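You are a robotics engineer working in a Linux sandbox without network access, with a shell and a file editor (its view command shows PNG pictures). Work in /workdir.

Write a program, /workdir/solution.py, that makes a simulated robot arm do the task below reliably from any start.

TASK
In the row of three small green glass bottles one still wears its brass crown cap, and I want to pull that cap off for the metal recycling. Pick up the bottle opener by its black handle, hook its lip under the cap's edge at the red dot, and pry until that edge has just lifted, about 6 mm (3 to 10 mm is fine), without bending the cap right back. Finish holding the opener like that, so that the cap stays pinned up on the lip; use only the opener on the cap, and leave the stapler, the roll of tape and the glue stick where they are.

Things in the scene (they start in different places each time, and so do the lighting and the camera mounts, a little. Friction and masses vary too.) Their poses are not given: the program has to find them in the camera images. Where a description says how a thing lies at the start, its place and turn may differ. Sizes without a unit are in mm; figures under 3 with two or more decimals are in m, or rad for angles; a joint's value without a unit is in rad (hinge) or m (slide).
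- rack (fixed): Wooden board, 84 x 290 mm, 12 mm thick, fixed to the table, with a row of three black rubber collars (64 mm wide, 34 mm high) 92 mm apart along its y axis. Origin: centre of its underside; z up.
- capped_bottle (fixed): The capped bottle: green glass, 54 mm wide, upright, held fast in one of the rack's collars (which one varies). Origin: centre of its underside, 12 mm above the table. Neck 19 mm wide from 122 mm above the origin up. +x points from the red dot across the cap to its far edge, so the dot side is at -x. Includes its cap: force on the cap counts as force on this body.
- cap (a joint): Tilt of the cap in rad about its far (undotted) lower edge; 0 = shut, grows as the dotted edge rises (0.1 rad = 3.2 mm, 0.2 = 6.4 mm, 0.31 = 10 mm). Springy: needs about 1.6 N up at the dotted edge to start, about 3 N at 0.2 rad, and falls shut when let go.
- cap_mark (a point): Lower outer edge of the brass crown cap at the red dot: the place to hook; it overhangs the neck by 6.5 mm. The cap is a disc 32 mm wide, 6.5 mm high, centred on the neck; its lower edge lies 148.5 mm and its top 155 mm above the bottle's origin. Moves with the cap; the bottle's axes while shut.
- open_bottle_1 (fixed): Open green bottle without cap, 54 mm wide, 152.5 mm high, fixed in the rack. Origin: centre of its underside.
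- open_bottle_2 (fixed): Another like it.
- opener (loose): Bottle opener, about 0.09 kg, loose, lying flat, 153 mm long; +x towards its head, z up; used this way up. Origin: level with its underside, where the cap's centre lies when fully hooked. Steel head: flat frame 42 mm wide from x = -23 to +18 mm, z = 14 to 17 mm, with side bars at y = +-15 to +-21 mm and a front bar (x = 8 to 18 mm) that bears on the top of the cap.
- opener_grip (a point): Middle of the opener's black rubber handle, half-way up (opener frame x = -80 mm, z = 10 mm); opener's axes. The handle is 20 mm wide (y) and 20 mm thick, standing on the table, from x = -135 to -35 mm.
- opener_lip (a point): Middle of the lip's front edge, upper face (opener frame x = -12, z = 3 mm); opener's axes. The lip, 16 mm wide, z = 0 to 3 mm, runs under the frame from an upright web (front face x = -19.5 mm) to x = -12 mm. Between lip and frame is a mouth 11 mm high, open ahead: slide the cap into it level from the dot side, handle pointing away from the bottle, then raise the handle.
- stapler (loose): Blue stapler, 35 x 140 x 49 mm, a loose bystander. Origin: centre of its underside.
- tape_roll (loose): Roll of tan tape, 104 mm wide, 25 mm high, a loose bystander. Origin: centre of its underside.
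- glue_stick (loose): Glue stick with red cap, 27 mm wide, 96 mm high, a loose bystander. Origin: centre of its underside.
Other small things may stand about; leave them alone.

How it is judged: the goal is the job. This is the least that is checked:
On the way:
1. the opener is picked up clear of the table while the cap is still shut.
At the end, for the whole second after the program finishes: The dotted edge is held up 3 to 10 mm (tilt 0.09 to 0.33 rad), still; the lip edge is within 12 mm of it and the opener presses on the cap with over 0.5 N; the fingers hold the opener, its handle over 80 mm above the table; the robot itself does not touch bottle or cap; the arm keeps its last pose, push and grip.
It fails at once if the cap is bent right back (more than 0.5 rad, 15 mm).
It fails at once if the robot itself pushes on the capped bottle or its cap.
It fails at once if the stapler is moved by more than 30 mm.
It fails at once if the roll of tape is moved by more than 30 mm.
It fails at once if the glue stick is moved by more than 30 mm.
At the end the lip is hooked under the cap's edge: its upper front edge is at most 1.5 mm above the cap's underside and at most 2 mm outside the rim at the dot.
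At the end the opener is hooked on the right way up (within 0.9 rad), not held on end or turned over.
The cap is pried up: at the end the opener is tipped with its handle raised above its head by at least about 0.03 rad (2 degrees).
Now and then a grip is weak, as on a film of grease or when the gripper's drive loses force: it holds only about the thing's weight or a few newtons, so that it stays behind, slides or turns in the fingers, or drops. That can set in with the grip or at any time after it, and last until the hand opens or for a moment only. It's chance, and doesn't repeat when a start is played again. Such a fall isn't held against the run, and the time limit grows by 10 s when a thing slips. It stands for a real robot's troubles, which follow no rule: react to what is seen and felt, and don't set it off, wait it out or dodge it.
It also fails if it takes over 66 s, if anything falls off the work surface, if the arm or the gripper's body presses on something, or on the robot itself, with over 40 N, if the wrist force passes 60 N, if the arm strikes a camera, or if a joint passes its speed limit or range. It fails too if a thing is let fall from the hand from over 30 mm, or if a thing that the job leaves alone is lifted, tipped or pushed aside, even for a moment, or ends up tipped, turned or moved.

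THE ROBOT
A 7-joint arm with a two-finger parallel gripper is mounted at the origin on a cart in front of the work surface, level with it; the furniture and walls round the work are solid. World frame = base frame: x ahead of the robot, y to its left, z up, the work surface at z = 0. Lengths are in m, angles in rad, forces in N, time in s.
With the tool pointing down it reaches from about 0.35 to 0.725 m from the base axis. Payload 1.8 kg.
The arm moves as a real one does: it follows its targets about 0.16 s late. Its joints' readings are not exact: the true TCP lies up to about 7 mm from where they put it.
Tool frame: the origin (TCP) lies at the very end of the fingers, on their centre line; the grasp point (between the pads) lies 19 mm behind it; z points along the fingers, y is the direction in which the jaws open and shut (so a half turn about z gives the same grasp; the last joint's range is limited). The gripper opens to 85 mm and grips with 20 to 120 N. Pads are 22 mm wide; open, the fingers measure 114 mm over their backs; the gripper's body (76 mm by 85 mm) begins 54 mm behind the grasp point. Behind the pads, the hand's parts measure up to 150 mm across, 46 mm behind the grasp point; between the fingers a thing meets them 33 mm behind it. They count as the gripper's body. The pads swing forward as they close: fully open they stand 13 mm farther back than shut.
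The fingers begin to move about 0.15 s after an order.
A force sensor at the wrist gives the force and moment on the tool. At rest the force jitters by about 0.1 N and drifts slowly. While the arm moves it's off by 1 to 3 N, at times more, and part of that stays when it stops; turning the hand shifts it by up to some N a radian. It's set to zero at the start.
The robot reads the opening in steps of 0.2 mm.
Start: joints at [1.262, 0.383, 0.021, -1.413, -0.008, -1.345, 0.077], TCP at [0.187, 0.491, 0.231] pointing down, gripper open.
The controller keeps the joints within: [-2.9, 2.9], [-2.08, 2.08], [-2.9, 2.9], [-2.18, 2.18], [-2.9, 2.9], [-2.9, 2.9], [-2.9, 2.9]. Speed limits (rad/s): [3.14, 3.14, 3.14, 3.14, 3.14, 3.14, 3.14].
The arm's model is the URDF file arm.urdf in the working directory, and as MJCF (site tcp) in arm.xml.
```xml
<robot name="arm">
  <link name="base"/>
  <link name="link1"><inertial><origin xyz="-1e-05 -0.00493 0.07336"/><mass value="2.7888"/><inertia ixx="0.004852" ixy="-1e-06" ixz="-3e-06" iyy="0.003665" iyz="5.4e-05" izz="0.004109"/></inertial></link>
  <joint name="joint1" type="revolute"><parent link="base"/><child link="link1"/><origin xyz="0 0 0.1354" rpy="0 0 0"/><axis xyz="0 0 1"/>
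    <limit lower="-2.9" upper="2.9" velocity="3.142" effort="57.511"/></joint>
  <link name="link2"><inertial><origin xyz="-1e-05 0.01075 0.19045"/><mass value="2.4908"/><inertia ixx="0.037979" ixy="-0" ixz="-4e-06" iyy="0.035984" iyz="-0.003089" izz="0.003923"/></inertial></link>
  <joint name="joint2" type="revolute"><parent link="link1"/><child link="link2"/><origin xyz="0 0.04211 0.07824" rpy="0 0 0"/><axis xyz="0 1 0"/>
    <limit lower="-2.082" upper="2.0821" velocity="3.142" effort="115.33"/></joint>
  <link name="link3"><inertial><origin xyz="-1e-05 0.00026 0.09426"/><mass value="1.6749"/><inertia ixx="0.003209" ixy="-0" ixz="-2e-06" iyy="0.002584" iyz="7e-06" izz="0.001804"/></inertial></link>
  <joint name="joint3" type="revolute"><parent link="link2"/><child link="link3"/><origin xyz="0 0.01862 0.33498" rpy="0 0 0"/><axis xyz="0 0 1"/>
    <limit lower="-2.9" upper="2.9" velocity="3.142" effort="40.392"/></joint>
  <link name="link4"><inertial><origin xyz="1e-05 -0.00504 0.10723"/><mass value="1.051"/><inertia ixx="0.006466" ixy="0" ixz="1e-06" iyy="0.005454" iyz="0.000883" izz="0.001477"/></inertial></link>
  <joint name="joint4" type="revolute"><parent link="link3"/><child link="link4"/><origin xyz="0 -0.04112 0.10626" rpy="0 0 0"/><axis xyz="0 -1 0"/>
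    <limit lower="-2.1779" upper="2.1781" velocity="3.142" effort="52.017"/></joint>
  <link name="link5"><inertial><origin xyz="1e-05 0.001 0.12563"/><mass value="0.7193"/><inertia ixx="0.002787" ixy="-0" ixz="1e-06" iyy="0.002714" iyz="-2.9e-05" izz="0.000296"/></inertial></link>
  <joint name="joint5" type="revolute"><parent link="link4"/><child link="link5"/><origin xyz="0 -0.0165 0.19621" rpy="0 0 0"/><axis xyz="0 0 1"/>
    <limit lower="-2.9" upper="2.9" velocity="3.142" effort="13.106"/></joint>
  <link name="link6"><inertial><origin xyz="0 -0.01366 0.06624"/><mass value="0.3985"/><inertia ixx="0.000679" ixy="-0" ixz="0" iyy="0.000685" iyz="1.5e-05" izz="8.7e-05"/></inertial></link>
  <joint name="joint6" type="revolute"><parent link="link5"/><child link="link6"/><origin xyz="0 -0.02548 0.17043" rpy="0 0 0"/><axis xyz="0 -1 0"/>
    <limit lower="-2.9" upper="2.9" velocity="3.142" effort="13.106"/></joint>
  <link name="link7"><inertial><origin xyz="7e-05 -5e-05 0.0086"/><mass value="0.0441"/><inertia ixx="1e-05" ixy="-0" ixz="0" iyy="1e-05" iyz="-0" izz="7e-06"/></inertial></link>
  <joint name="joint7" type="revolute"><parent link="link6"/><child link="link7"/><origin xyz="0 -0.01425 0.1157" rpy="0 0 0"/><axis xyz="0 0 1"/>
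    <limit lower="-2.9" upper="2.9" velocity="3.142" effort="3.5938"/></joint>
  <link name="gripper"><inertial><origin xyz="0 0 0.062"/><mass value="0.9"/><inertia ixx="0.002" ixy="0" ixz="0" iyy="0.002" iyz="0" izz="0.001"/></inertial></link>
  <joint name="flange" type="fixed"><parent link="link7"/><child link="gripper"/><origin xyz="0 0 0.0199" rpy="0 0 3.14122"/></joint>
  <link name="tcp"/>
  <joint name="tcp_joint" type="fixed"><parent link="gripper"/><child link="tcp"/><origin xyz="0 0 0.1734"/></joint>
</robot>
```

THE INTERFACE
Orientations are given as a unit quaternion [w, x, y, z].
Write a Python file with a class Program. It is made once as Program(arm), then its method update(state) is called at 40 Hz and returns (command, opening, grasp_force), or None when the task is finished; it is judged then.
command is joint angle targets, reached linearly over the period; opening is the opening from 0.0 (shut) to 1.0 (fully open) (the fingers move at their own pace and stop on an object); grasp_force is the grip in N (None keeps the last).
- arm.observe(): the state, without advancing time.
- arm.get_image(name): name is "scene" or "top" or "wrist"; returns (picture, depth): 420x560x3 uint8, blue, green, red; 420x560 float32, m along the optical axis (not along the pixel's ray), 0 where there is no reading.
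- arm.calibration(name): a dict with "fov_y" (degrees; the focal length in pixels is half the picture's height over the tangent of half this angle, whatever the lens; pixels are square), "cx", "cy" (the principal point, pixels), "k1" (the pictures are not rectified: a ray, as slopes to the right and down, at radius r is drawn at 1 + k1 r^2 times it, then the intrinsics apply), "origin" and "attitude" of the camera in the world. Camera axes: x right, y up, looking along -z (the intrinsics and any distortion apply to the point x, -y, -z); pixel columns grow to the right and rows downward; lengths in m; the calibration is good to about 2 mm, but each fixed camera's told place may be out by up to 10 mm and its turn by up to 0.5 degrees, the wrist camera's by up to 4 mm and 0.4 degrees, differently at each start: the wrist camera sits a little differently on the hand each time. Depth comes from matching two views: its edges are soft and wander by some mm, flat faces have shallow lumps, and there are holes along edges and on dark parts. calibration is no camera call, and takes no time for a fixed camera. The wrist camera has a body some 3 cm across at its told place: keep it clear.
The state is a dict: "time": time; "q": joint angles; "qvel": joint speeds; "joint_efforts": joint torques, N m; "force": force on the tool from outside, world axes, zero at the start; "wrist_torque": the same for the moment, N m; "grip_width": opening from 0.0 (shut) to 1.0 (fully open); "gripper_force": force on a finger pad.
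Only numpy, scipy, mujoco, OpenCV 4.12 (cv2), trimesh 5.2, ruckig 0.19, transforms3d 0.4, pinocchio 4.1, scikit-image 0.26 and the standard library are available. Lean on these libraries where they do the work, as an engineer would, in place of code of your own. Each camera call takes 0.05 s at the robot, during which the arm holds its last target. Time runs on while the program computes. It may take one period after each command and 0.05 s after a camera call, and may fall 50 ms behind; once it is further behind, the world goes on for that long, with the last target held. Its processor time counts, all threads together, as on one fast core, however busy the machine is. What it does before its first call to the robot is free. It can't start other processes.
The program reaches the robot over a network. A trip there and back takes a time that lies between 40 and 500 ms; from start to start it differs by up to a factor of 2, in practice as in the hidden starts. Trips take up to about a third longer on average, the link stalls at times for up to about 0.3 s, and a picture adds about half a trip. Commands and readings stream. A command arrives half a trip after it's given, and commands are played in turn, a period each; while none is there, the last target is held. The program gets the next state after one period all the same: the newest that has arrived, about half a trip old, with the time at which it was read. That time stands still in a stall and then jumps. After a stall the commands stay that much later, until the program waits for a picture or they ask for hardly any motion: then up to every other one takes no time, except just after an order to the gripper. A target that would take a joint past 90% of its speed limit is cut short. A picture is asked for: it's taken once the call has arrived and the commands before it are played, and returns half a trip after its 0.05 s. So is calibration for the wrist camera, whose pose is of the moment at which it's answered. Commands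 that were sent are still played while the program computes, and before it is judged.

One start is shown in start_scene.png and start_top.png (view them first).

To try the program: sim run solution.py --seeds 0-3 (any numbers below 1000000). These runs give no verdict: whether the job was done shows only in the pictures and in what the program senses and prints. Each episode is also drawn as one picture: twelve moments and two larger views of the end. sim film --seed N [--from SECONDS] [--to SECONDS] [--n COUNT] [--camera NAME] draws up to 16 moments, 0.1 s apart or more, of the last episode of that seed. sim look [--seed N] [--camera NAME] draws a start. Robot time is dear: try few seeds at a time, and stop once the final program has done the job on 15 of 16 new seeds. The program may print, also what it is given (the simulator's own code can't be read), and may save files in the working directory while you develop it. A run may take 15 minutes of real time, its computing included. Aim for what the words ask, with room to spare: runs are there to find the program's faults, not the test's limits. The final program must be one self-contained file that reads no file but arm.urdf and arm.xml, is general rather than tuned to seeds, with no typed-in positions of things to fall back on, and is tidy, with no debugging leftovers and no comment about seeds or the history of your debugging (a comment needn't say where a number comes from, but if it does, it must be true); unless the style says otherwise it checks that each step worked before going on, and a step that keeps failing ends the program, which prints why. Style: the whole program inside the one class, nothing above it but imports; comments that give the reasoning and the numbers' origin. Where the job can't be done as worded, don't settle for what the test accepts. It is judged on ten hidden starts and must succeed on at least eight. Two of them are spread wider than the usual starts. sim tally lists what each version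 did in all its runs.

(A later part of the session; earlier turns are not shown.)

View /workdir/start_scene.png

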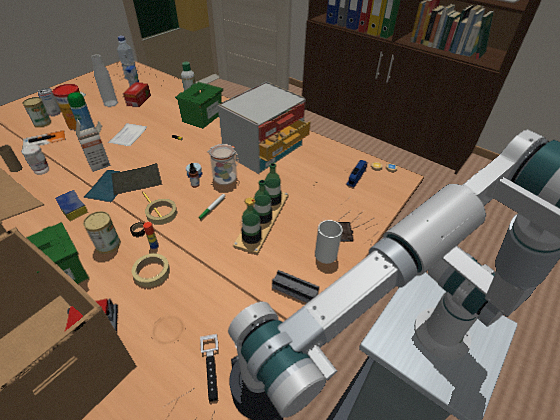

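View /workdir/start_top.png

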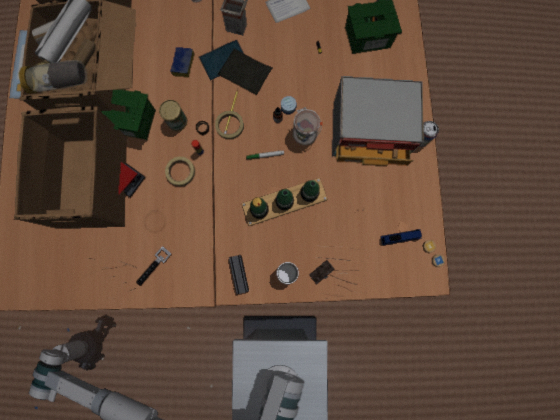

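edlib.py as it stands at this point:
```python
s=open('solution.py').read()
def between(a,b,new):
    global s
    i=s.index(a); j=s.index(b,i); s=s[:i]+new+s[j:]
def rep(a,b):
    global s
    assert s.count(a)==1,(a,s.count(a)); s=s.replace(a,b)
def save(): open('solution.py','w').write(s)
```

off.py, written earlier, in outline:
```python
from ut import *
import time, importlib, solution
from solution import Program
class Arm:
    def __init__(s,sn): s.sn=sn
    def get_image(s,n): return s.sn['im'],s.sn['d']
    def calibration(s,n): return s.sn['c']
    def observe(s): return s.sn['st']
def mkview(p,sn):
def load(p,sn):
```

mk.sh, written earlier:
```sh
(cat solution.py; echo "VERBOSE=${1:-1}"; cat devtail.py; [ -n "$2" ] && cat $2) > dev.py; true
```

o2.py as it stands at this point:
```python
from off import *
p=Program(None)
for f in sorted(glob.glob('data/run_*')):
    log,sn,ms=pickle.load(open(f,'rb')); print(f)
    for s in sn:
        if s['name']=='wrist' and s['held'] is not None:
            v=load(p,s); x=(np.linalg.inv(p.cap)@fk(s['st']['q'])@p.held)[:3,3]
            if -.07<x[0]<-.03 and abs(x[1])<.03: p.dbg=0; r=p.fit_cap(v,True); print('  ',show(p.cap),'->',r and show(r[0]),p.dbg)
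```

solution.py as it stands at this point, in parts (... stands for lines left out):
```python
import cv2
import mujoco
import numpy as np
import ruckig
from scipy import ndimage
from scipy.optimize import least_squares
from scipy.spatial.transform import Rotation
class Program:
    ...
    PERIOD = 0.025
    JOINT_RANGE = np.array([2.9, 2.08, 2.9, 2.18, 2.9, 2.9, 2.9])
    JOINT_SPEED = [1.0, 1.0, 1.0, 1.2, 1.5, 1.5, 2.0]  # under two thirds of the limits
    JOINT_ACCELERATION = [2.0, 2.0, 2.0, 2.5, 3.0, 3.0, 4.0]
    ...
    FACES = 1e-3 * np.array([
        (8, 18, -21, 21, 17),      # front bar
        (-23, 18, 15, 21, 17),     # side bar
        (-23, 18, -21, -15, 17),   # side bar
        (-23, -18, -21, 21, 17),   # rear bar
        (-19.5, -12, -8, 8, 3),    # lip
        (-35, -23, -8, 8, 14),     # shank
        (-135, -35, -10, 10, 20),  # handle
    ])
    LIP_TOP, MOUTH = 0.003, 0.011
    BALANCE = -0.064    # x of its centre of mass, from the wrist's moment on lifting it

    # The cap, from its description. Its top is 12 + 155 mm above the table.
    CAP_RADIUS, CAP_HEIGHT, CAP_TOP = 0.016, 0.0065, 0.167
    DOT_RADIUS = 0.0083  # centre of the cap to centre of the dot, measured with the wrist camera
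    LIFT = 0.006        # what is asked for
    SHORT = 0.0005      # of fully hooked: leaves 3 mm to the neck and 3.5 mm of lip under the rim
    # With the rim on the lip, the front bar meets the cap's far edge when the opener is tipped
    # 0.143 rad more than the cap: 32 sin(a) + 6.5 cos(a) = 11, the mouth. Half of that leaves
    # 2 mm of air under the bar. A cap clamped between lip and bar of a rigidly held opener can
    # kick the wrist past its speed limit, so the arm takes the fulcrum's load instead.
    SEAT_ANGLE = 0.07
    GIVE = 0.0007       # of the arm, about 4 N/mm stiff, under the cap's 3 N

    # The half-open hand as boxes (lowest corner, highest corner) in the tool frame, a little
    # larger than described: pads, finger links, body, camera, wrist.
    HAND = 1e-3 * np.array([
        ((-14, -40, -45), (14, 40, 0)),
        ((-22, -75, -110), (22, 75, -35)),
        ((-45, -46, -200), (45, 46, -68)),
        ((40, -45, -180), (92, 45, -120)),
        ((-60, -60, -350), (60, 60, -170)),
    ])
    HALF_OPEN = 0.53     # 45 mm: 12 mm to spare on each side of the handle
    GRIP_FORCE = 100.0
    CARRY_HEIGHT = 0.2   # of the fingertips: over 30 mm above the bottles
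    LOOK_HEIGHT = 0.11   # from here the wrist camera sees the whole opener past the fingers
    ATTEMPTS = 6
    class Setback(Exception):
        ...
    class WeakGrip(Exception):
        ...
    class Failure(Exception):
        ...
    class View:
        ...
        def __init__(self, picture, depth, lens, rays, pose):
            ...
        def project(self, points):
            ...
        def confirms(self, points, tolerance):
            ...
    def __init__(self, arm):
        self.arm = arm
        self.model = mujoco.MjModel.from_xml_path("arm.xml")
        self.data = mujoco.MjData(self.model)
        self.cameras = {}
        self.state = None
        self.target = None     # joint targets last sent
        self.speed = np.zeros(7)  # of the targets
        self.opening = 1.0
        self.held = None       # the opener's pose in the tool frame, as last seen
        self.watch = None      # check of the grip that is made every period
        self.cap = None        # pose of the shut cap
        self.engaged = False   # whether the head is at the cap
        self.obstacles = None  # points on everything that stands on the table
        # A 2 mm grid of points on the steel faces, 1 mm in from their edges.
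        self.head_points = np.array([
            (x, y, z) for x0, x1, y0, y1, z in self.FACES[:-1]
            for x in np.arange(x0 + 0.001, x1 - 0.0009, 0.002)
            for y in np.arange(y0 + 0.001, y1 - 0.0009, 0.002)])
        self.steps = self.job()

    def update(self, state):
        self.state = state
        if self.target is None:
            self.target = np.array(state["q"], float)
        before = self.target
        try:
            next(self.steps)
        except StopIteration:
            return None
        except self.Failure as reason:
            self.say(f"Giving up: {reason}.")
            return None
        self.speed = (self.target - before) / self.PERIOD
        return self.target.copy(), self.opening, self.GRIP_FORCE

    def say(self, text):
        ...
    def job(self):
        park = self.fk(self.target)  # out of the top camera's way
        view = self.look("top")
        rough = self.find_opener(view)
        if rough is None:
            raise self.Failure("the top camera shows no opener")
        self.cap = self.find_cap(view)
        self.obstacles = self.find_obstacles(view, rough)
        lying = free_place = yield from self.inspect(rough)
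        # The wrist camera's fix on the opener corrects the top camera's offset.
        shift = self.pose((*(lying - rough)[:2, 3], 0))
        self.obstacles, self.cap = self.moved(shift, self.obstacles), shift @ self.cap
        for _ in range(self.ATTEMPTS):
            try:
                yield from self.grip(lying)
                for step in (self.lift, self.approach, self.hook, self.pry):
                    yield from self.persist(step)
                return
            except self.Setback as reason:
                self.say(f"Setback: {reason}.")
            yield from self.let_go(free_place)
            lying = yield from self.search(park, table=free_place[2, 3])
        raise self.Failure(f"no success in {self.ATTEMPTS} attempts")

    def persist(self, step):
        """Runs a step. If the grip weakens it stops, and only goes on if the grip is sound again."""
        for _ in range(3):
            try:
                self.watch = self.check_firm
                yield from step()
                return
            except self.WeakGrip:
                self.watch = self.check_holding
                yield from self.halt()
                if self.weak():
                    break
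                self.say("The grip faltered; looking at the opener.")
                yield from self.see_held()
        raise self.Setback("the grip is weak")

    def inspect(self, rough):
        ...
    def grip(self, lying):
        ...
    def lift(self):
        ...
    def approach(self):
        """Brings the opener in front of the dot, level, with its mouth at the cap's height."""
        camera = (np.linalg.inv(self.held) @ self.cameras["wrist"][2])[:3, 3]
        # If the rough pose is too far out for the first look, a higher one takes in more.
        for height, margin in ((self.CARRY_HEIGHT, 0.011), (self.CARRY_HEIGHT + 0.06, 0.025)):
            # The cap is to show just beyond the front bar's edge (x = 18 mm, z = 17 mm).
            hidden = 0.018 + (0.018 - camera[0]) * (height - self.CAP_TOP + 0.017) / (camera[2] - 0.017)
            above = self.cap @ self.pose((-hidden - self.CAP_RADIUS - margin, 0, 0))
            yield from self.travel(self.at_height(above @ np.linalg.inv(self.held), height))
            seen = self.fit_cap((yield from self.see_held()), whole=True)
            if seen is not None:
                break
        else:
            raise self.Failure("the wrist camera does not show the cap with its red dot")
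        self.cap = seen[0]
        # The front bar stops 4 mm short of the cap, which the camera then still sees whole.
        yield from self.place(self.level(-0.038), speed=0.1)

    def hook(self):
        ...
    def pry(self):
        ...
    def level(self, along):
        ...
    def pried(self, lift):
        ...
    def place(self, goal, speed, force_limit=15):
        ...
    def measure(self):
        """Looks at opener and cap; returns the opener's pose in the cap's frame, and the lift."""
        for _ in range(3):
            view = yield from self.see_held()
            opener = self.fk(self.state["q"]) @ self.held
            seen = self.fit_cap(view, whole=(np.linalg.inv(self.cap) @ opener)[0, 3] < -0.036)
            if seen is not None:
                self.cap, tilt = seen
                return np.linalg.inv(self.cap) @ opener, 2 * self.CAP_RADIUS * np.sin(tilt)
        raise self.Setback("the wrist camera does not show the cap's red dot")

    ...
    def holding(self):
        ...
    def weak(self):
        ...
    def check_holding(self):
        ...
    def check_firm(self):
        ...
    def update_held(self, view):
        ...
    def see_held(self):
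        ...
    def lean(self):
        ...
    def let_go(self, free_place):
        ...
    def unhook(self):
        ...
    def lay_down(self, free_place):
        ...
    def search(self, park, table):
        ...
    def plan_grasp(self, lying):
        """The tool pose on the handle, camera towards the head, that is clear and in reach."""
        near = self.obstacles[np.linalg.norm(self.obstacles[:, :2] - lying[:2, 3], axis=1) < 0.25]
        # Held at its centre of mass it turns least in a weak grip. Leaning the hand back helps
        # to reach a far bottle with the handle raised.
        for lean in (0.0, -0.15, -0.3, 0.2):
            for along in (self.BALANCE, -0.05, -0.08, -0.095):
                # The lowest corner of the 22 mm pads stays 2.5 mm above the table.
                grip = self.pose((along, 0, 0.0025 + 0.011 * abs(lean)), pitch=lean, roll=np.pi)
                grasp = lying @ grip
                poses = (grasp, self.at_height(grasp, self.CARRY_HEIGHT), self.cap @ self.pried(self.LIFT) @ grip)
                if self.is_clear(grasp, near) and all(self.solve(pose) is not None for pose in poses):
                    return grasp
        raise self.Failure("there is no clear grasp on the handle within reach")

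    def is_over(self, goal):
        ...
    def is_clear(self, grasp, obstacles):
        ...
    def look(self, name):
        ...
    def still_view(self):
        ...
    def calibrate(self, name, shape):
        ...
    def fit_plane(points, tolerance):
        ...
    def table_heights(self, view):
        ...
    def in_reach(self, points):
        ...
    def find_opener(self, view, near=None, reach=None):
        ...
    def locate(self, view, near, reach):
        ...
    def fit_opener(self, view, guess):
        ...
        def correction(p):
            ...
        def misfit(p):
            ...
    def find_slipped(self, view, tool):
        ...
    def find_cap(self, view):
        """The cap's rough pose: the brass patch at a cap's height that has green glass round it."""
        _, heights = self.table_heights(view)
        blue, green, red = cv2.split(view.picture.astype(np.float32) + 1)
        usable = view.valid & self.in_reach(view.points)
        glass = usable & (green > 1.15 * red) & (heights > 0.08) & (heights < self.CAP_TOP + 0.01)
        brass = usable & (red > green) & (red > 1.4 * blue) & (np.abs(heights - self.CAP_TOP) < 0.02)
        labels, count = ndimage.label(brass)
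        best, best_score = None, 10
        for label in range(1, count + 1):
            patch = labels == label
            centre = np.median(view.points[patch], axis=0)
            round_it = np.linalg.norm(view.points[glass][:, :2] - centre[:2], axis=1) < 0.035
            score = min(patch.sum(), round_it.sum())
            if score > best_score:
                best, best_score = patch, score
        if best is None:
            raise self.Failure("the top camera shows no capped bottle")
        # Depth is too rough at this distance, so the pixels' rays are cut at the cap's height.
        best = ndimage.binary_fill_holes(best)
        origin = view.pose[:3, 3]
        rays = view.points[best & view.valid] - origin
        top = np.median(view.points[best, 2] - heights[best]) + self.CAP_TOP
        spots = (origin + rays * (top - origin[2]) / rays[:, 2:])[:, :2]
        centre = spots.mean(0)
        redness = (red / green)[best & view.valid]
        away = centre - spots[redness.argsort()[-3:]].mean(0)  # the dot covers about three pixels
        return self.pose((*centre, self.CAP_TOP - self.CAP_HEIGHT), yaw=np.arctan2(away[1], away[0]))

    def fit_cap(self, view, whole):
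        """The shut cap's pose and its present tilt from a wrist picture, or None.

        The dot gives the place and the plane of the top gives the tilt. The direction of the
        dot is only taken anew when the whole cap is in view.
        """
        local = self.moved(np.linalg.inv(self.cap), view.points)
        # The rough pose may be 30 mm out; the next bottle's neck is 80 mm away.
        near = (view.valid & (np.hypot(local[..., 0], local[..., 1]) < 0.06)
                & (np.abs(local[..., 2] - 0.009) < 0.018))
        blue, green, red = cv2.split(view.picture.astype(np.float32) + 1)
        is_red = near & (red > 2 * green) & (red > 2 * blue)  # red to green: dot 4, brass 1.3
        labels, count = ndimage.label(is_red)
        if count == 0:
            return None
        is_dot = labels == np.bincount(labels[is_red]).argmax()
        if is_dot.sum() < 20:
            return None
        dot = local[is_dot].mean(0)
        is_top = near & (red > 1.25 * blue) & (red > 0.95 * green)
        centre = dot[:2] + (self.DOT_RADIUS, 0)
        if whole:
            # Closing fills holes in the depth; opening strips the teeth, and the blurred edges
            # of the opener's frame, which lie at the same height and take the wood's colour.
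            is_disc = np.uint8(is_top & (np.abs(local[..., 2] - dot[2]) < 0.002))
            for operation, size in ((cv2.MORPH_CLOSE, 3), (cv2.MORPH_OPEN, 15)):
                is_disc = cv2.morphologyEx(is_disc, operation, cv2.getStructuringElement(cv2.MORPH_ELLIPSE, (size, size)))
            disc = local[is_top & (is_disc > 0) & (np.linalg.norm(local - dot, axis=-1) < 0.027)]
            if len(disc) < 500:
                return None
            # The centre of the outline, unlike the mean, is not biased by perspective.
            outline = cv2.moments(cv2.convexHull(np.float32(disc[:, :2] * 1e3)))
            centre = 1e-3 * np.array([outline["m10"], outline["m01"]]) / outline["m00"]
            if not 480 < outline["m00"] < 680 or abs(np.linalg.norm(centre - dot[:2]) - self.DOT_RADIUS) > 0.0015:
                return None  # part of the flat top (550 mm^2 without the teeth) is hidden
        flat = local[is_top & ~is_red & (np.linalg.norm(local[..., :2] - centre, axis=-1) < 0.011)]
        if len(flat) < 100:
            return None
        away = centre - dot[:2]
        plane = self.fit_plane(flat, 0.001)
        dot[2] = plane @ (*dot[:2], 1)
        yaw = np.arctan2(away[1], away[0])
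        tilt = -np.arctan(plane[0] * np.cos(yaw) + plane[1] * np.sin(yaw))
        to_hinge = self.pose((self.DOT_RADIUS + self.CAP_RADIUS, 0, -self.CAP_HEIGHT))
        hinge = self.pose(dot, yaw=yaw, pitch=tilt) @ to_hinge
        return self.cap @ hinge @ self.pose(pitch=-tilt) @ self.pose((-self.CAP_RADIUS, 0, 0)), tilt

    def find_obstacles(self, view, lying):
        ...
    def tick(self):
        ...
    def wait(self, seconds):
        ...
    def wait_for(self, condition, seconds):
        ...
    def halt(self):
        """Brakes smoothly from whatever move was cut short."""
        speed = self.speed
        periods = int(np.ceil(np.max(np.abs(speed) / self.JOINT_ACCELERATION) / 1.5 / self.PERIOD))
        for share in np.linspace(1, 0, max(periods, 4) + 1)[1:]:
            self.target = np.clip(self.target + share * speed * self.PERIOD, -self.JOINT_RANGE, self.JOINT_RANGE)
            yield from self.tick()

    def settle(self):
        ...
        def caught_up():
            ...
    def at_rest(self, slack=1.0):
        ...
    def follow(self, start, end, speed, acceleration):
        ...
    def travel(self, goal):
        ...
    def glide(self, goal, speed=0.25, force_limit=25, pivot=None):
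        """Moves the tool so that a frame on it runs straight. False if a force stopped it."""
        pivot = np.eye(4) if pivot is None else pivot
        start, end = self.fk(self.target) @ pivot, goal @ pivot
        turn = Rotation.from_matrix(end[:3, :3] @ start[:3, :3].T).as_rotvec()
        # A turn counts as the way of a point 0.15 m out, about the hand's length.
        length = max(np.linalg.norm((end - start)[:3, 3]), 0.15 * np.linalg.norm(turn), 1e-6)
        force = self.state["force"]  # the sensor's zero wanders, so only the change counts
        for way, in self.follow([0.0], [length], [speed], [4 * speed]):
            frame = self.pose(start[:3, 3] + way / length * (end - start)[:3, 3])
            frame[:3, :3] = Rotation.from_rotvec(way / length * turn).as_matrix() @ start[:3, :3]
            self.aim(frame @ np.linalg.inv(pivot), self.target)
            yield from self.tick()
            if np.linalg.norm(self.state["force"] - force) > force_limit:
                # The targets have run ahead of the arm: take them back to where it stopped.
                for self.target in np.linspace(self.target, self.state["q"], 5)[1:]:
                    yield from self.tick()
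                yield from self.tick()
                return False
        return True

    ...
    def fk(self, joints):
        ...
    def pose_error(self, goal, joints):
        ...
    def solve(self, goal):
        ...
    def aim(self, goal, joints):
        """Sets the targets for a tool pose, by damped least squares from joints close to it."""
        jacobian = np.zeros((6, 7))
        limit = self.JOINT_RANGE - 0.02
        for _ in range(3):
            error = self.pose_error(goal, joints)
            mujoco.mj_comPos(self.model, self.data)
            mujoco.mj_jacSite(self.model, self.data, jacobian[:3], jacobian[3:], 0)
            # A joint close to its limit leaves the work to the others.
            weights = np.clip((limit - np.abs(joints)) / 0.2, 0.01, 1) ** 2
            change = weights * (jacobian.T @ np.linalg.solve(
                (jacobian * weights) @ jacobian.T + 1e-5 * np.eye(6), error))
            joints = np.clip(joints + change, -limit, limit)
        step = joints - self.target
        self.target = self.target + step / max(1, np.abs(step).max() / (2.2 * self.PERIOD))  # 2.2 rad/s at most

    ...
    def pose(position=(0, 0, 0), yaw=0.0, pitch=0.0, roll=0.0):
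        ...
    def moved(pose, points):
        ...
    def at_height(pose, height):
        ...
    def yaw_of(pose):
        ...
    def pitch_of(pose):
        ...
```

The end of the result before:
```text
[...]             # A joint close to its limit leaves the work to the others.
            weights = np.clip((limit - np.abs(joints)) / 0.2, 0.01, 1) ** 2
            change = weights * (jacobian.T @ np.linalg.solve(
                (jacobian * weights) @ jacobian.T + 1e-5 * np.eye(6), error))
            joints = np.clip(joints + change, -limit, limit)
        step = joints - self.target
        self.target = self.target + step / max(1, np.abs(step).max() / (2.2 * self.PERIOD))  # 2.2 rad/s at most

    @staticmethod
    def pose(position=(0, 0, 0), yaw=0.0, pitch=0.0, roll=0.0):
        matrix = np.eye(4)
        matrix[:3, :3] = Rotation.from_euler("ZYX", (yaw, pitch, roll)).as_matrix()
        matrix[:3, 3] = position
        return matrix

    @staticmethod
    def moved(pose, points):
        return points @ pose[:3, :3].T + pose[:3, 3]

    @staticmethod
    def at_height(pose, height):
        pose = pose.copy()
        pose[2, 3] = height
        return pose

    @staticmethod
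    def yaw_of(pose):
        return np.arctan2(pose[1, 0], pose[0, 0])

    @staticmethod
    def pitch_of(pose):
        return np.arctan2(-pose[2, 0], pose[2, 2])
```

```bash
cd /workdir; cp solution.py sol_prev.py; python - <<'E'
from edlib import *
rep('''        is_red = near & (red > 2 * green) & (red > 2 * blue)  # red to green: dot 4, brass 1.3
''','''        # The dot has much less green than red, and no more green than blue; brass has far more.
        is_red = near & (green < 0.7 * red) & (green - blue < 0.35 * (red - green))
''')
rep('''        is_top = near & (red > 1.25 * blue) & (red > 0.95 * green)
''','''        # The top is told from the opener's frame by place, not by colour, which glare washes out.
        by_opener = self.moved(np.linalg.inv(self.fk(self.state["q"]) @ self.held), view.points)
        is_top = near & ((by_opener[..., 0] > 0.02) | (by_opener[..., 2] < 0.0135))
''')
between('''            # Closing fills holes''','''            disc = local[''','''            # Closing fills holes in the depth; opening strips the teeth and stray edge pixels.
            is_disc = np.uint8(is_top & (np.abs(local[..., 2] - dot[2]) < 0.002))
            for operation, size in ((cv2.MORPH_CLOSE, (3, 3)), (cv2.MORPH_OPEN, (15, 15))):
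                is_disc = cv2.morphologyEx(is_disc, operation, cv2.getStructuringElement(cv2.MORPH_ELLIPSE, size))
''')
rep('''            if not 480 < outline["m00"] < 680 or abs(np.linalg.norm(centre - dot[:2]) - self.DOT_RADIUS) > 0.0015:
''','''            misfit = abs(np.linalg.norm(centre - dot[:2]) - self.DOT_RADIUS)
            if not 480 < outline["m00"] < 680 or misfit > 0.0015:
''')
between('''        view = self.look("top")
        rough = self.find_opener(view)''','''        lying = free_place''','''        rough = self.survey()
''')
rep('''    def persist(self''','''    def survey(self):
        """Finds cap and obstacles with the top camera, and returns the opener's rough pose."""
        for _ in range(3):
            view = self.look("top")
            rough, self.cap = self.find_opener(view), self.find_cap(view)
            if rough is not None and self.cap is not None:
                self.obstacles = self.find_obstacles(view, rough)
                return rough
        raise self.Failure(f"the top camera shows no {'opener' if rough is None else 'capped bottle'}")

    def persist(self''')
rep('''            raise self.Failure("the top camera shows no capped bottle")
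''','''            return None
''')
rep('''"""The cap's rough pose: the brass patch at a cap's height that has green glass round it."""''','''"""The cap's rough pose, or None: a brass patch at a cap's height with green glass round it."""''')
rep('''                poses = (grasp, self.at_height(grasp, self.CARRY_HEIGHT), self.cap @ self.pried(self.LIFT) @ grip)
''','''                poses = grasp, self.at_height(grasp, self.CARRY_HEIGHT), pried @ grip
''')
rep('''        # Held at its centre of mass it turns''','''        pried = self.cap @ self.pried(self.LIFT)
        # Held at its centre of mass it turns''')
rep('''            self.target = np.clip(self.target + share * speed * self.PERIOD, -self.JOINT_RANGE, self.JOINT_RANGE)
''','''            step = share * speed * self.PERIOD
            self.target = np.clip(self.target + step, 0.02 - self.JOINT_RANGE, self.JOINT_RANGE - 0.02)
''')
rep('''        self.target = self.target + step / max(1, np.abs(step).max() / (2.2 * self.PERIOD))  # 2.2 rad/s at most
''','''        longest = 2.2 * self.PERIOD  # 70% of the speed limit
        self.target = self.target + step / max(1, np.abs(step).max() / longest)
''')
rep('''        for way, in self.follow(''','''        for (way,) in self.follow(''')
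rep('''    DOT_RADIUS = 0.0083  # centre''','''    DOT_RADIUS = 0.0083  # centre''')
rep('''    LIFT = 0.006        # what''','''    LIFT = 0.006         # what''')
rep('''    SHORT = 0.0005      # of''','''    SHORT = 0.0005       # of''')
rep('''    GIVE = 0.0007       # of the arm, about 4 N/mm stiff,''','''    GIVE = 0.0007        # of the arm, measured at about 4 N/mm,''')
between('''        self.target = None     #''','''        # A 2 mm grid''','''        self.target = None        # joint targets last sent
        self.speed = np.zeros(7)  # of the targets
        self.opening = 1.0
        self.held = None          # the opener's pose in the tool frame, as last seen
        self.watch = None         # check of the grip that is made every period
        self.cap = None           # pose of the shut cap
        self.engaged = False      # whether the head is at the cap
        self.obstacles = None     # points on everything that stands on the table
''')
save()
E
cat > o6.py <<'E'
from off import *
import sol_prev
p=Program(None); q=sol_prev.Program(None); D=[]
for f in sorted(glob.glob('data/run_*'))[3:]:
    log,sn,ms=pickle.load(open(f,'rb'))
    for s in sn:
        if s['name']=='wrist' and s['held'] is not None and s['st']['grip_width']<.3:
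            v=load(p,s); load(q,s); x=(np.linalg.inv(p.cap)@fk(s['st']['q'])@p.held)[:3,3]
            if -.09<x[0]<.01 and abs(x[1])<.03:
                w=x[0]<-.036; a=p.fit_cap(v,w); b=q.fit_cap(v,w)
                if a is None or b is None: print('None',f,s['st']['time'],a is None,b is None); continue
                D.append(np.r_[w,(a[0]-b[0])[:3,3]*1e3,np.degrees(p.yaw_of(a[0])-p.yaw_of(b[0])),(a[1]-b[1])*32, a[1]*32 if x[2]<-.0045 or w else np.nan])
D=np.array(D)
for w in (0,1): k=D[:,0]==w; print(k.sum(),np.nanmean(D[k],0).round(2),np.nanmax(abs(D[k]),0).round(2))
E
OMP_NUM_THREADS=1 python o6.py; awk 'length>112{print FILENAME": "FNR": "length}' solution.py
```

```text
75 [ 0.   -0.02  0.   -0.04 -0.    0.06 -0.47] [0.   0.16 0.09 0.37 0.   0.57 1.14]
22 [ 1.    0.    0.   -0.   -0.02  0.01 -0.06] [1.   0.09 0.04 0.02 0.62 0.06 0.31]
solution.py: 675: 114
```

```bash
cd /workdir; python - <<'E'
from edlib import *
rep('''        is_top = near & ((by_opener[..., 0] > 0.02) | (by_opener[..., 2] < 0.0135))
''','''        by_bar = np.abs(by_opener[..., 0] - 0.0125) < 0.0075  # the front bar and its blurred edges
        is_top = near & ~by_bar & ((by_opener[..., 0] > 0.018) | (by_opener[..., 2] < 0.0135))
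''')
rep('''                is_disc = cv2.morphologyEx(is_disc, operation, cv2.getStructuringElement(cv2.MORPH_ELLIPSE, size))
''','''                brush = cv2.getStructuringElement(cv2.MORPH_ELLIPSE, size)
                is_disc = cv2.morphologyEx(is_disc, operation, brush)
''')
save()
E
OMP_NUM_THREADS=1 python o6.py; sim run solution.py --seeds 100-107
```

```text
75 [ 0.   -0.08  0.01 -0.2  -0.    0.32  0.1 ] [0.   0.68 0.19 2.24 0.   3.16 2.31]
22 [ 1.    0.    0.   -0.   -0.02  0.01 -0.06] [1.   0.09 0.04 0.02 0.62 0.06 0.31]
seed 100: ran (17.55 s, 0.97 s of it while the program computed)
  peaks (forces smoothed over 0.04 s; joint_speed as a share of its limit): {'wrist_N': 5.6, 'joint_speed': 0.26}
  printed:
    [  6.7 s] Opener picked up.
    [ 13.3 s] Lip hooked under the cap.
    [ 16.2 s] Done: edge up by 5.7 mm, handle raised by 0.26 rad.
seed 101: ran (20.87 s, 1.04 s of it while the program computed)
  peaks (forces smoothed over 0.04 s; joint_speed as a share of its limit): {'wrist_N': 4.96, 'joint_speed': 0.32}
  printed:
    [  7.0 s] Opener picked up.
    [ 16.5 s] Lip hooked under the cap.
    [ 19.6 s] Done: edge up by 5.4 mm, handle raised by 0.26 rad.
seed 102: ran (19.45 s, 1.07 s of it while the program computed)
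  peaks (forces smoothed over 0.04 s; joint_speed as a share of its limit): {'wrist_N': 20.54, 'joint_speed': 0.29}
  printed:
    [  7.4 s] Opener picked up.
    [ 15.0 s] Lip hooked under the cap.
    [ 18.1 s] Done: edge up by 6.6 mm, handle raised by 0.26 rad.
seed 103: stopped at 66.00 s: out of time (66.0 s, 1.61 s of it while the program computed)
  peaks (forces smoothed over 0.04 s; joint_speed as a share of its limit): {'wrist_N': 11.13, 'joint_speed': 0.65}
  printed:
    [  7.1 s] Setback: the grip is weak.
    [ 12.7 s] Opener picked up.
    [ 23.5 s] Lip hooked under the cap.
    [ 32.2 s] Setback: the cap does not stay pried up.
    [ 44.2 s] Opener picked up.
    [ 52.6 s] Lip hooked under the cap.
    [ 62.0 s] Setback: the cap does not stay pried up.
seed 104: ran (23.78 s, 1.02 s of it while the program computed)
  peaks (forces smoothed over 0.04 s; joint_speed as a share of its limit): {'wrist_N': 5.02, 'joint_speed': 0.28}
  printed:
    [  6.2 s] Setback: the grip is weak.
    [ 11.7 s] Opener picked up.
    [ 19.2 s] Lip hooked under the cap.
    [ 22.4 s] Done: edge up by 6.0 mm, handle raised by 0.26 rad.
seed 105: ran (18.24 s, 1.04 s of it while the program computed)
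  peaks (forces smoothed over 0.04 s; joint_speed as a share of its limit): {'wrist_N': 4.29, 'joint_speed': 0.28}
  printed:
    [  7.1 s] Opener picked up.
    [ 13.8 s] Lip hooked under the cap.
    [ 16.9 s] Done: edge up by 6.1 mm, handle raised by 0.26 rad.
seed 106: ran (23.08 s, 1.08 s of it while the program computed)
  peaks (forces smoothed over 0.04 s; joint_speed as a share of its limit): {'wrist_N': 4.37, 'joint_speed': 0.31}
  printed:
    [  7.0 s] Opener picked up.
    [ 18.4 s] Lip hooked under the cap.
    [ 21.8 s] Done: edge up by 6.2 mm, handle raised by 0.26 rad.
seed 107: ran (19.59 s, 1.09 s of it while the program computed)
  peaks (forces smoothed over 0.04 s; joint_speed as a share of its limit): {'wrist_N': 4.66, 'joint_speed': 0.65}
  printed:
    [  7.7 s] Opener picked up.
    [ 15.1 s] Lip hooked under the cap.
    [ 18.2 s] Done: edge up by 6.1 mm, handle raised by 0.26 rad.
seed 100 drawn, picture: /workdir/pics/film_31_100.png
seed 101 drawn, picture: /workdir/pics/film_31_101.png
seed 102 drawn, picture: /workdir/pics/film_31_102.png
seed 103 drawn, picture: /workdir/pics/film_31_103.png
seed 104 drawn, picture: /workdir/pics/film_31_104.png
seed 105 drawn, picture: /workdir/pics/film_31_105.png
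seed 106 drawn, picture: /workdir/pics/film_31_106.png
seed 107 drawn, picture: /workdir/pics/film_31_107.png
8 run
```

```bash
cd /workdir; cat > o7.py <<'E'
from off import *
p=Program(None); rows=[]
for f in sorted(glob.glob('data/run_17992192*'))[:4]:
    log,sn,ms=pickle.load(open(f,'rb')); ims=[]
    S=[s for s in sn if s['name']=='wrist' and s['held'] is not None][2:]
    for s in S[:3]+S[-3:-1]:
        v=load(p,s); r=p.fit_cap(v,False); op=fk(s['st']['q'])@p.held; o=np.linalg.inv(p.cap)@op
        th=0 if o[2,3]<-.004 else np.arcsin((o[2,3]+.003+.0155*np.sin(p.pitch_of(o)))/.032)
        T=p.cap@p.pose((.016,0,0),pitch=th)@p.pose((-.016,0,.0065))
        x,y=np.meshgrid(np.arange(.02,-.02,-.00012),np.arange(.02,-.02,-.00012),indexing='ij')
        uv=v.project(p.moved(T,np.dstack([x,y,0*x])))[0].astype(np.float32)
        z=p.moved(np.linalg.inv(T),v.points)[...,2].astype(np.float32); z=cv2.remap(cv2.medianBlur(z,3),uv,None,cv2.INTER_NEAREST)
        z-=np.median(z[np.hypot(x+.006,y)<.006])
        im=cv2.applyColorMap((np.clip(z/.003+.5,0,1)*255).astype(np.uint8),cv2.COLORMAP_TURBO); cv2.circle(im,(167,167),92,(255,255,255)); ims.append(im)
    rows.append(np.hstack(ims))
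cv2.imwrite('m.png',np.vstack(rows))
E
python o7.py
```

View /workdir/m.png

View /workdir/pics/film_31_103.png

```text
/workdir/o7.py:8: RuntimeWarning: invalid value encountered in arcsin
  th=0 if o[2,3]<-.004 else np.arcsin((o[2,3]+.003+.0155*np.sin(p.pitch_of(o)))/.032)
```

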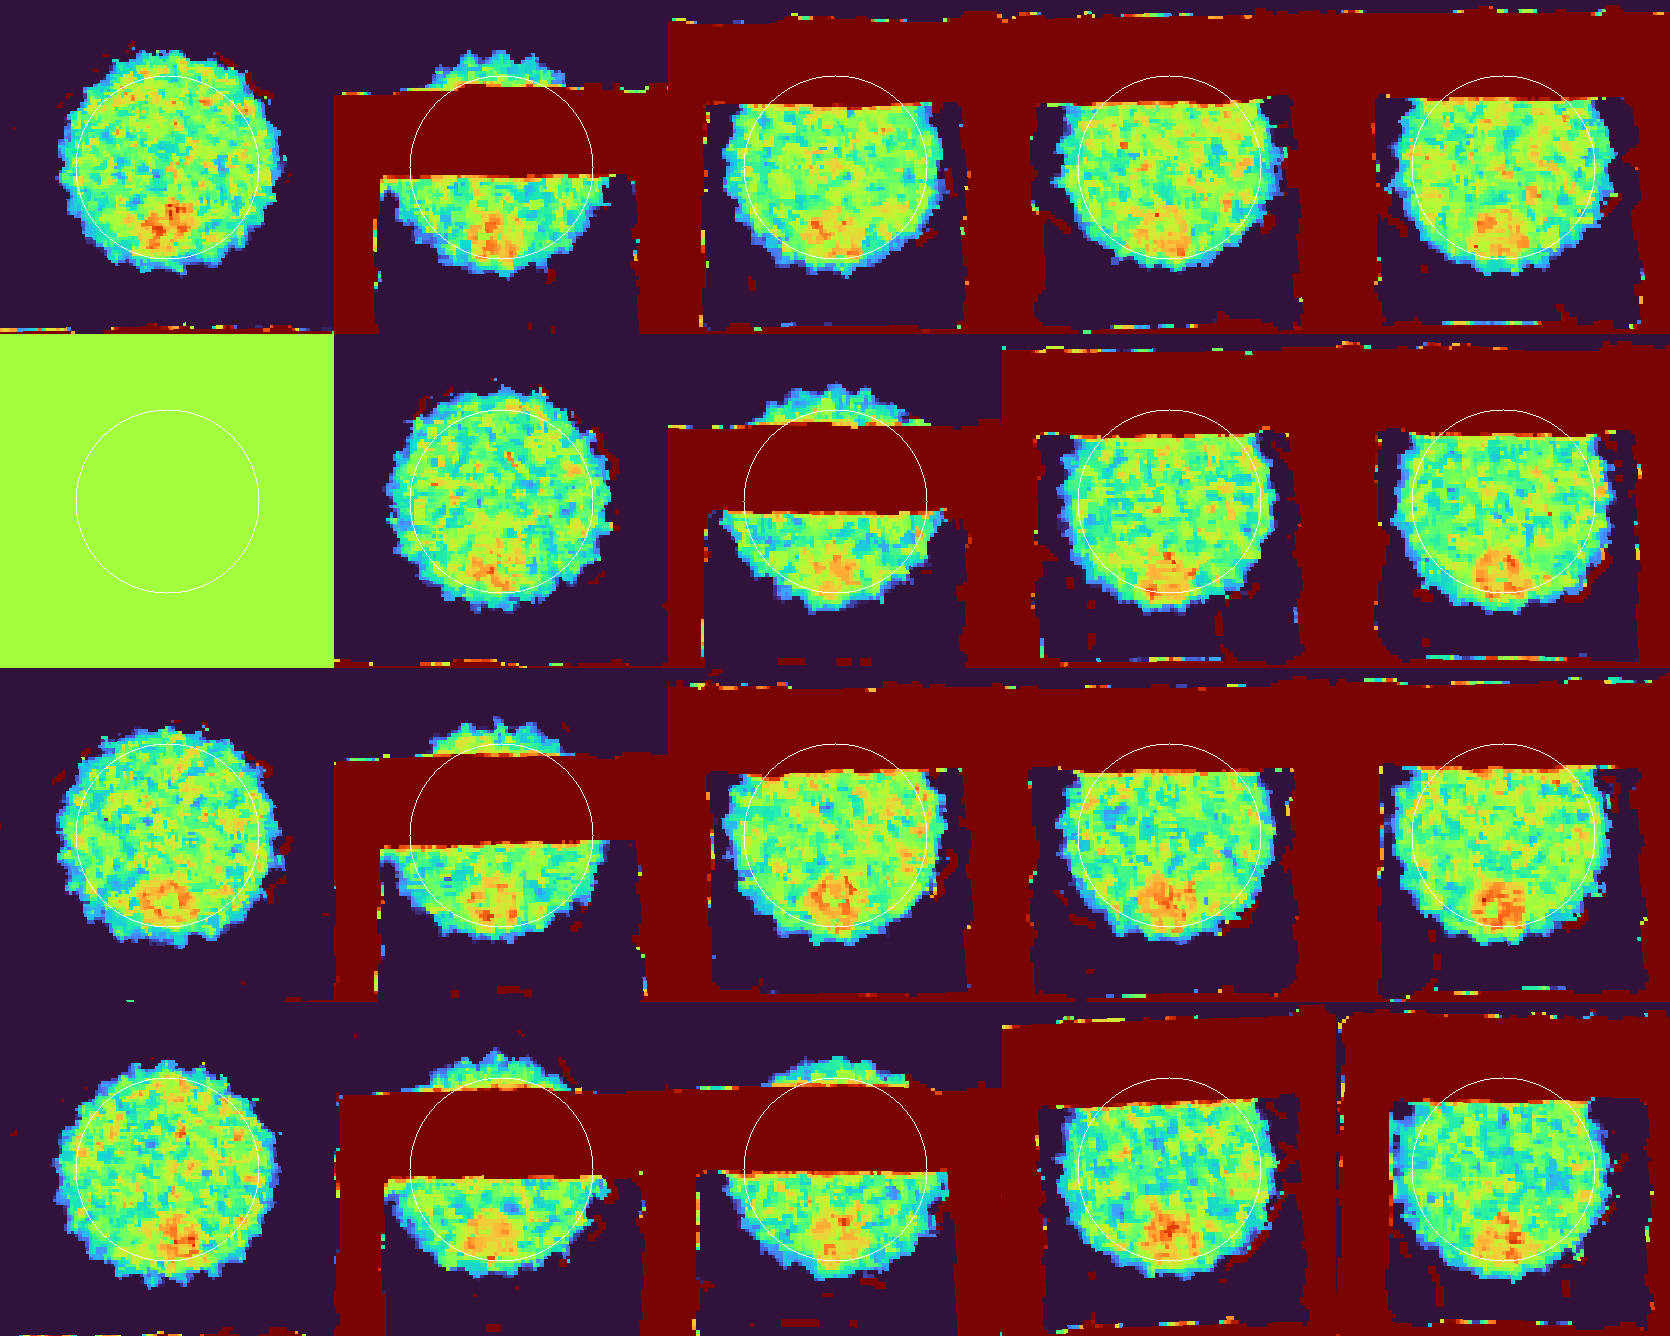

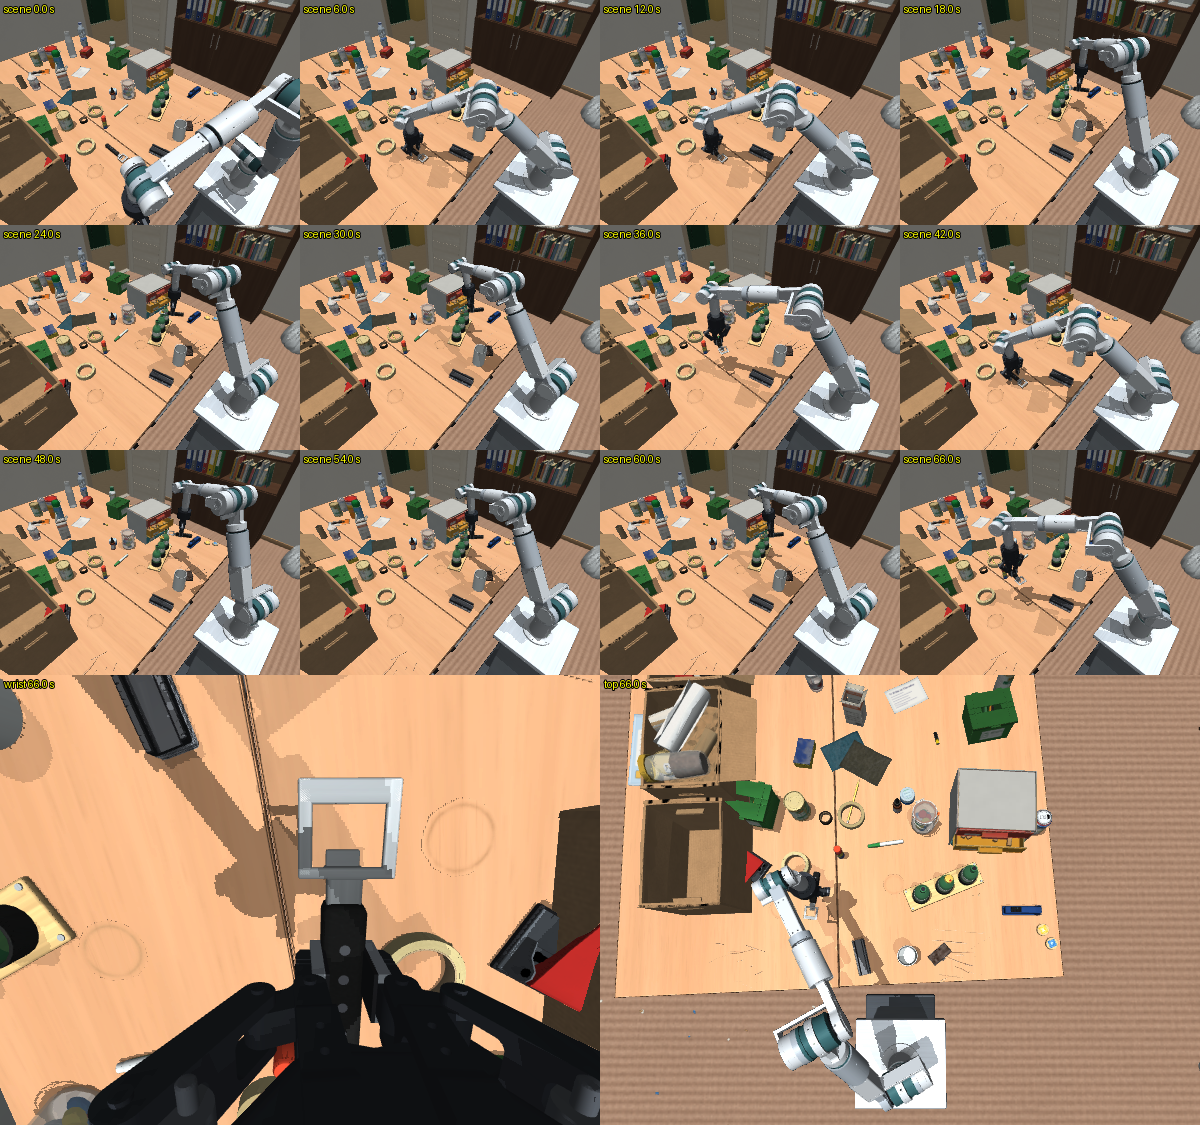

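```bash
cd /workdir; python - <<'E'
from edlib import *
between('''        flat = local[is_top & ~is_red''','''        to_hinge''','''        # Neither the rounded rim nor the dot, which stands 0.6 mm proud, belongs to the plane.
        flat = local[is_top & (np.linalg.norm(local[..., :2] - centre, axis=-1) < 0.0115)
                     & (np.linalg.norm(local - dot, axis=-1) > 0.0045)]
        if len(flat) < 100:
            return None
        away = centre - dot[:2]
        yaw = np.arctan2(away[1], away[0])
        # Until the lip is under it the cap is shut, and too little of it may show to give a tilt.
        plane = self.fit_plane(flat, 0.001) if along > -0.004 else np.array([0, 0, np.median(flat[:, 2])])
        dot[2] = plane @ (*dot[:2], 1)
        tilt = -np.arctan(plane[0] * np.cos(yaw) + plane[1] * np.sin(yaw))
''')
rep('''        by_opener = self.moved(np.linalg.inv(self.fk(self.state["q"]) @ self.held), view.points)
        by_bar = np.abs(by_opener[..., 0] - 0.0125) < 0.0075  # the front bar and its blurred edges
''','''        opener = self.fk(self.state["q"]) @ self.held
        along = (np.linalg.inv(self.cap) @ opener)[0, 3]
        by_opener = self.moved(np.linalg.inv(opener), view.points)
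        by_bar = np.abs(by_opener[..., 0] - 0.013) < 0.0065  # the front bar and its blurred edges
''')
rep('''        if whole:
''','''        if along < -0.036:
''')
rep('''def fit_cap(self, view, whole):''','''def fit_cap(self, view):''')
rep('''        dot is only taken anew when the whole cap is in view.''','''        dot is only taken anew while the opener is far enough back to show the whole cap.''')
rep('''self.fit_cap((yield from self.see_held()), whole=True)''','''self.fit_cap((yield from self.see_held()))''')
rep('''            view = yield from self.see_held()
            opener = self.fk(self.state["q"]) @ self.held
            seen = self.fit_cap(view, whole=(np.linalg.inv(self.cap) @ opener)[0, 3] < -0.036)
            if seen is not None:
                self.cap, tilt = seen
                return np.linalg.inv(self.cap) @ opener, 2 * self.CAP_RADIUS * np.sin(tilt)''','''            seen = self.fit_cap((yield from self.see_held()))
            if seen is not None:
                self.cap, tilt = seen
                opener = np.linalg.inv(self.cap) @ self.fk(self.state["q"]) @ self.held
                return opener, 2 * self.CAP_RADIUS * np.sin(tilt)''')
save()
E
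cat > o6.py <<'E'
from off import *
p=Program(None); A=[];B=[]
for f in sorted(glob.glob('data/run_*'))[3:]:
    log,sn,ms=pickle.load(open(f,'rb'))
    for s in sn:
        if s['name']=='wrist' and s['held'] is not None and s['st']['grip_width']<.3:
            v=load(p,s); x=(np.linalg.inv(p.cap)@fk(s['st']['q'])@p.held)[:3,3]
            if -.09<x[0]<.01 and abs(x[1])<.03:
                p.update_held(v); a=p.fit_cap(v)
                if a is None: print('None',f,s['st']['time']); continue
                o=np.linalg.inv(a[0])@fk(s['st']['q'])@p.held
                if x[0]>-.004:
                    if p.pitch_of(o)<.05: A.append(a[1]*32)
                    else:  # gap between the rim and the lip's face: must be zero while the lip carries the cap
                        rim=(np.linalg.inv(o)@p.pose((.016,0,0),pitch=a[1])@p.pose((-.032,0,0)))[:3,3]; B.append((rim[0]*1e3+12,rim[2]*1e3-3))
print('shut lift',np.mean(A),np.std(A),np.abs(A).max(),'rim vs lip',np.mean(B,0),np.std(B,0))
E
OMP_NUM_THREADS=1 python o6.py
```

```text
shut lift -0.23624604946609126 0.15946999089288633 0.5119464793493803 rim vs lip [-3.506  -0.0656] [0.3219 0.0985]
```

```bash
cd /workdir; sh mk.sh 1; sim run dev.py --seeds 102-103
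```

```text
seed 102: ran (21.67 s, 1.18 s of it while the program computed)
  peaks (forces smoothed over 0.04 s; joint_speed as a share of its limit): {'wrist_N': 19.54, 'joint_speed': 0.29}
  printed:
    [  7.4 s] Opener picked up.
       12.1 op [-37.04  -2.84  -5.33] ypr [ 2.54  0.   -0.3 ] lift -0.00 hand [-63.54  -0.62   4.27] -0.003 cap [676.12 -58.59 161.6 ] F [ 0.23  0.34 -1.04]
       13.2 op [-39.18   3.21  -5.37] ypr [-0.28  0.01  0.09] lift -0.00 hand [-63.61  -0.7    4.32] -0.003 cap [676.11 -58.59 161.7 ] F [ 0.3   0.58 -0.67]
       14.3 op [-37.1   -1.73  -5.38] ypr [-1.06  0.04 -0.07] lift -0.00 hand [-63.55  -0.75   4.24] -0.004 cap [676.08 -58.3  161.74] F [ 0.57  0.49 -0.9 ]
       15.8 op [-9.19 -0.42 -4.88] ypr [-0.42 -0.13  0.53] lift -0.00 hand [-63.53  -1.06   4.36] -0.002 cap [676.35 -57.71 161.51] F [ 0.37  0.52 -1.14]
       17.1 op [ 0.34 -2.3  -5.66] ypr [ 0.02  0.07 -0.6 ] lift -0.42 hand [-63.5   -0.62   4.29] -0.003 cap [676.45 -57.87 161.93] F [ 0.22  0.01 -1.44]
    [ 17.1 s] Lip hooked under the cap.
       18.6 op [-2.37  3.79 -2.11] ypr [-0.05  7.96  0.31] lift 2.91 hand [-63.58  -1.46   4.29] -0.008 cap [675.9  -57.99 161.4 ] F [-0.14  0.87 -3.37]
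       19.9 op [ 0.72 -2.07 -0.76] ypr [-0.14 14.65 -0.32] lift 6.56 hand [-63.72  -1.09   4.36] -0.008 cap [675.5  -57.44 161.36] F [ 0.76  0.61 -4.08]
       20.3 op [ 0.39 -2.08 -0.74] ypr [-0.23 14.68 -0.26] lift 6.36 hand [-63.67  -1.3    4.34] -0.008 cap [675.69 -57.43 161.38] F [ 0.43  0.25 -4.02]
    [ 20.3 s] Done: edge up by 6.4 mm, handle raised by 0.26 rad.
    data/run_1799220965.54.pkl
seed 103: stopped at 66.00 s: out of time (66.0 s, 1.62 s of it while the program computed)
  peaks (forces smoothed over 0.04 s; joint_speed as a share of its limit): {'wrist_N': 9.52, 'joint_speed': 0.65}
  printed:
    [  7.9 s] Opener picked up.
    [  8.0 s] Setback: the grip is weak.
    [ 14.2 s] Opener picked up.
       19.3 op [-35.48   1.56  -5.03] ypr [-0.53 -0.14 -0.27] lift -0.00 hand [-64.05   1.1    3.25] 0.001 cap [ 628.95 -167.97  164.17] F [-0.42 -0.28 -1.05]
       20.8 op [-12.66  -3.38  -5.89] ypr [-0.31  0.17  0.04] lift -0.00 hand [-64.02   1.06   3.19] -0.000 cap [ 628.9  -167.    164.21] F [-0.37 -0.55 -1.21]
       21.8 op [-10.61   1.52  -5.41] ypr [ 0.38 -0.04 -0.08] lift -0.00 hand [-64.     1.27   3.24] -0.000 cap [ 628.6  -167.37  164.27] F [-0.68 -1.08 -1.39]
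       23.0 op [ 0.82  1.75 -5.19] ypr [0.43 0.06 0.2 ] lift -0.02 hand [-63.87   1.43   3.15] -0.002 cap [ 628.73 -167.17  164.27] F [-0.36 -0.53 -1.07]
       24.0 op [-1.54 -2.47 -5.44] ypr [-0.63 -0.02  0.05] lift -0.35 hand [-63.94   1.06   3.2 ] -0.001 cap [ 628.28 -167.09  164.11] F [-0.69 -0.67 -1.27]
    [ 24.0 s] Lip hooked under the cap.
       25.3 op [-4.28 -0.34 -2.85] ypr [0.46 7.95 0.19] lift -0.10 hand [-63.96   1.37   3.25] -0.002 cap [ 628.86 -167.02  164.82] F [-3.68 -1.76 -1.19]
    [ 25.3 s] Setback: the cap does not come up with the lip.
    [ 36.9 s] Opener picked up.
       42.5 op [-36.31   1.29  -5.38] ypr [ 0.33  0.16 -0.09] lift -0.00 hand [-64.11   1.01   3.16] -0.001 cap [ 628.78 -168.41  163.99] F [-0.5  -0.69 -1.28]
       44.1 op [-11.19  -2.35  -5.55] ypr [-0.16 -0.17 -0.05] lift -0.00 hand [-64.06   0.99   3.32] 0.002 cap [ 628.74 -167.37  164.22] F [-0.26 -0.2  -1.62]
       45.5 op [ 0.17  0.64 -5.33] ypr [0.17 0.03 0.14] lift -0.21 hand [-63.98   1.08   3.26] 0.001 cap [ 628.66 -167.32  164.36] F [-0.35 -0.49 -1.2 ]
    [ 45.5 s] Lip hooked under the cap.
       46.9 op [-0.82  0.73 -3.13] ypr [0.04 7.9  0.19] lift 1.93 hand [-64.01   0.98   3.25] -0.004 cap [ 628.8  -167.35  164.67] F [-0.53 -0.26 -3.5 ]
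       48.3 op [-4.8  -2.06 -0.95] ypr [-0.16 15.17 -0.16] lift -0.00 hand [-64.04   1.03   3.27] -0.004 cap [ 628.87 -166.99  165.09] F [-5.   -2.46 -1.32]
       50.2 op [-4.84 -2.28 -0.64] ypr [ 0.05 15.21 -0.11] lift -0.00 hand [-63.91   1.42   3.2 ] -0.006 cap [ 628.76 -166.92  165.04] F [-5.42 -2.73 -2.01]
       52.1 op [-4.72 -3.08 -0.49] ypr [-0.16 15.26 -0.44] lift -0.00 hand [-64.03   1.42   3.3 ] -0.005 cap [ 628.79 -166.93  165.11] F [-5.91 -2.79 -1.65]
       54.1 op [-4.73 -3.19 -0.48] ypr [-0.64 15.4  -0.58] lift -0.00 hand [-63.96   1.1    3.27] -0.006 cap [ 628.83 -166.98  165.05] F [-7.27 -4.31 -1.03]
    [ 54.1 s] Setback: the cap does not stay pried up.
    data/run_1799221130.88.pkl
    [ 65.9 s] Opener picked up.
seed 102 drawn, picture: /workdir/pics/film_33_102.png
seed 103 drawn, picture: /workdir/pics/film_33_103.png
2 run
```

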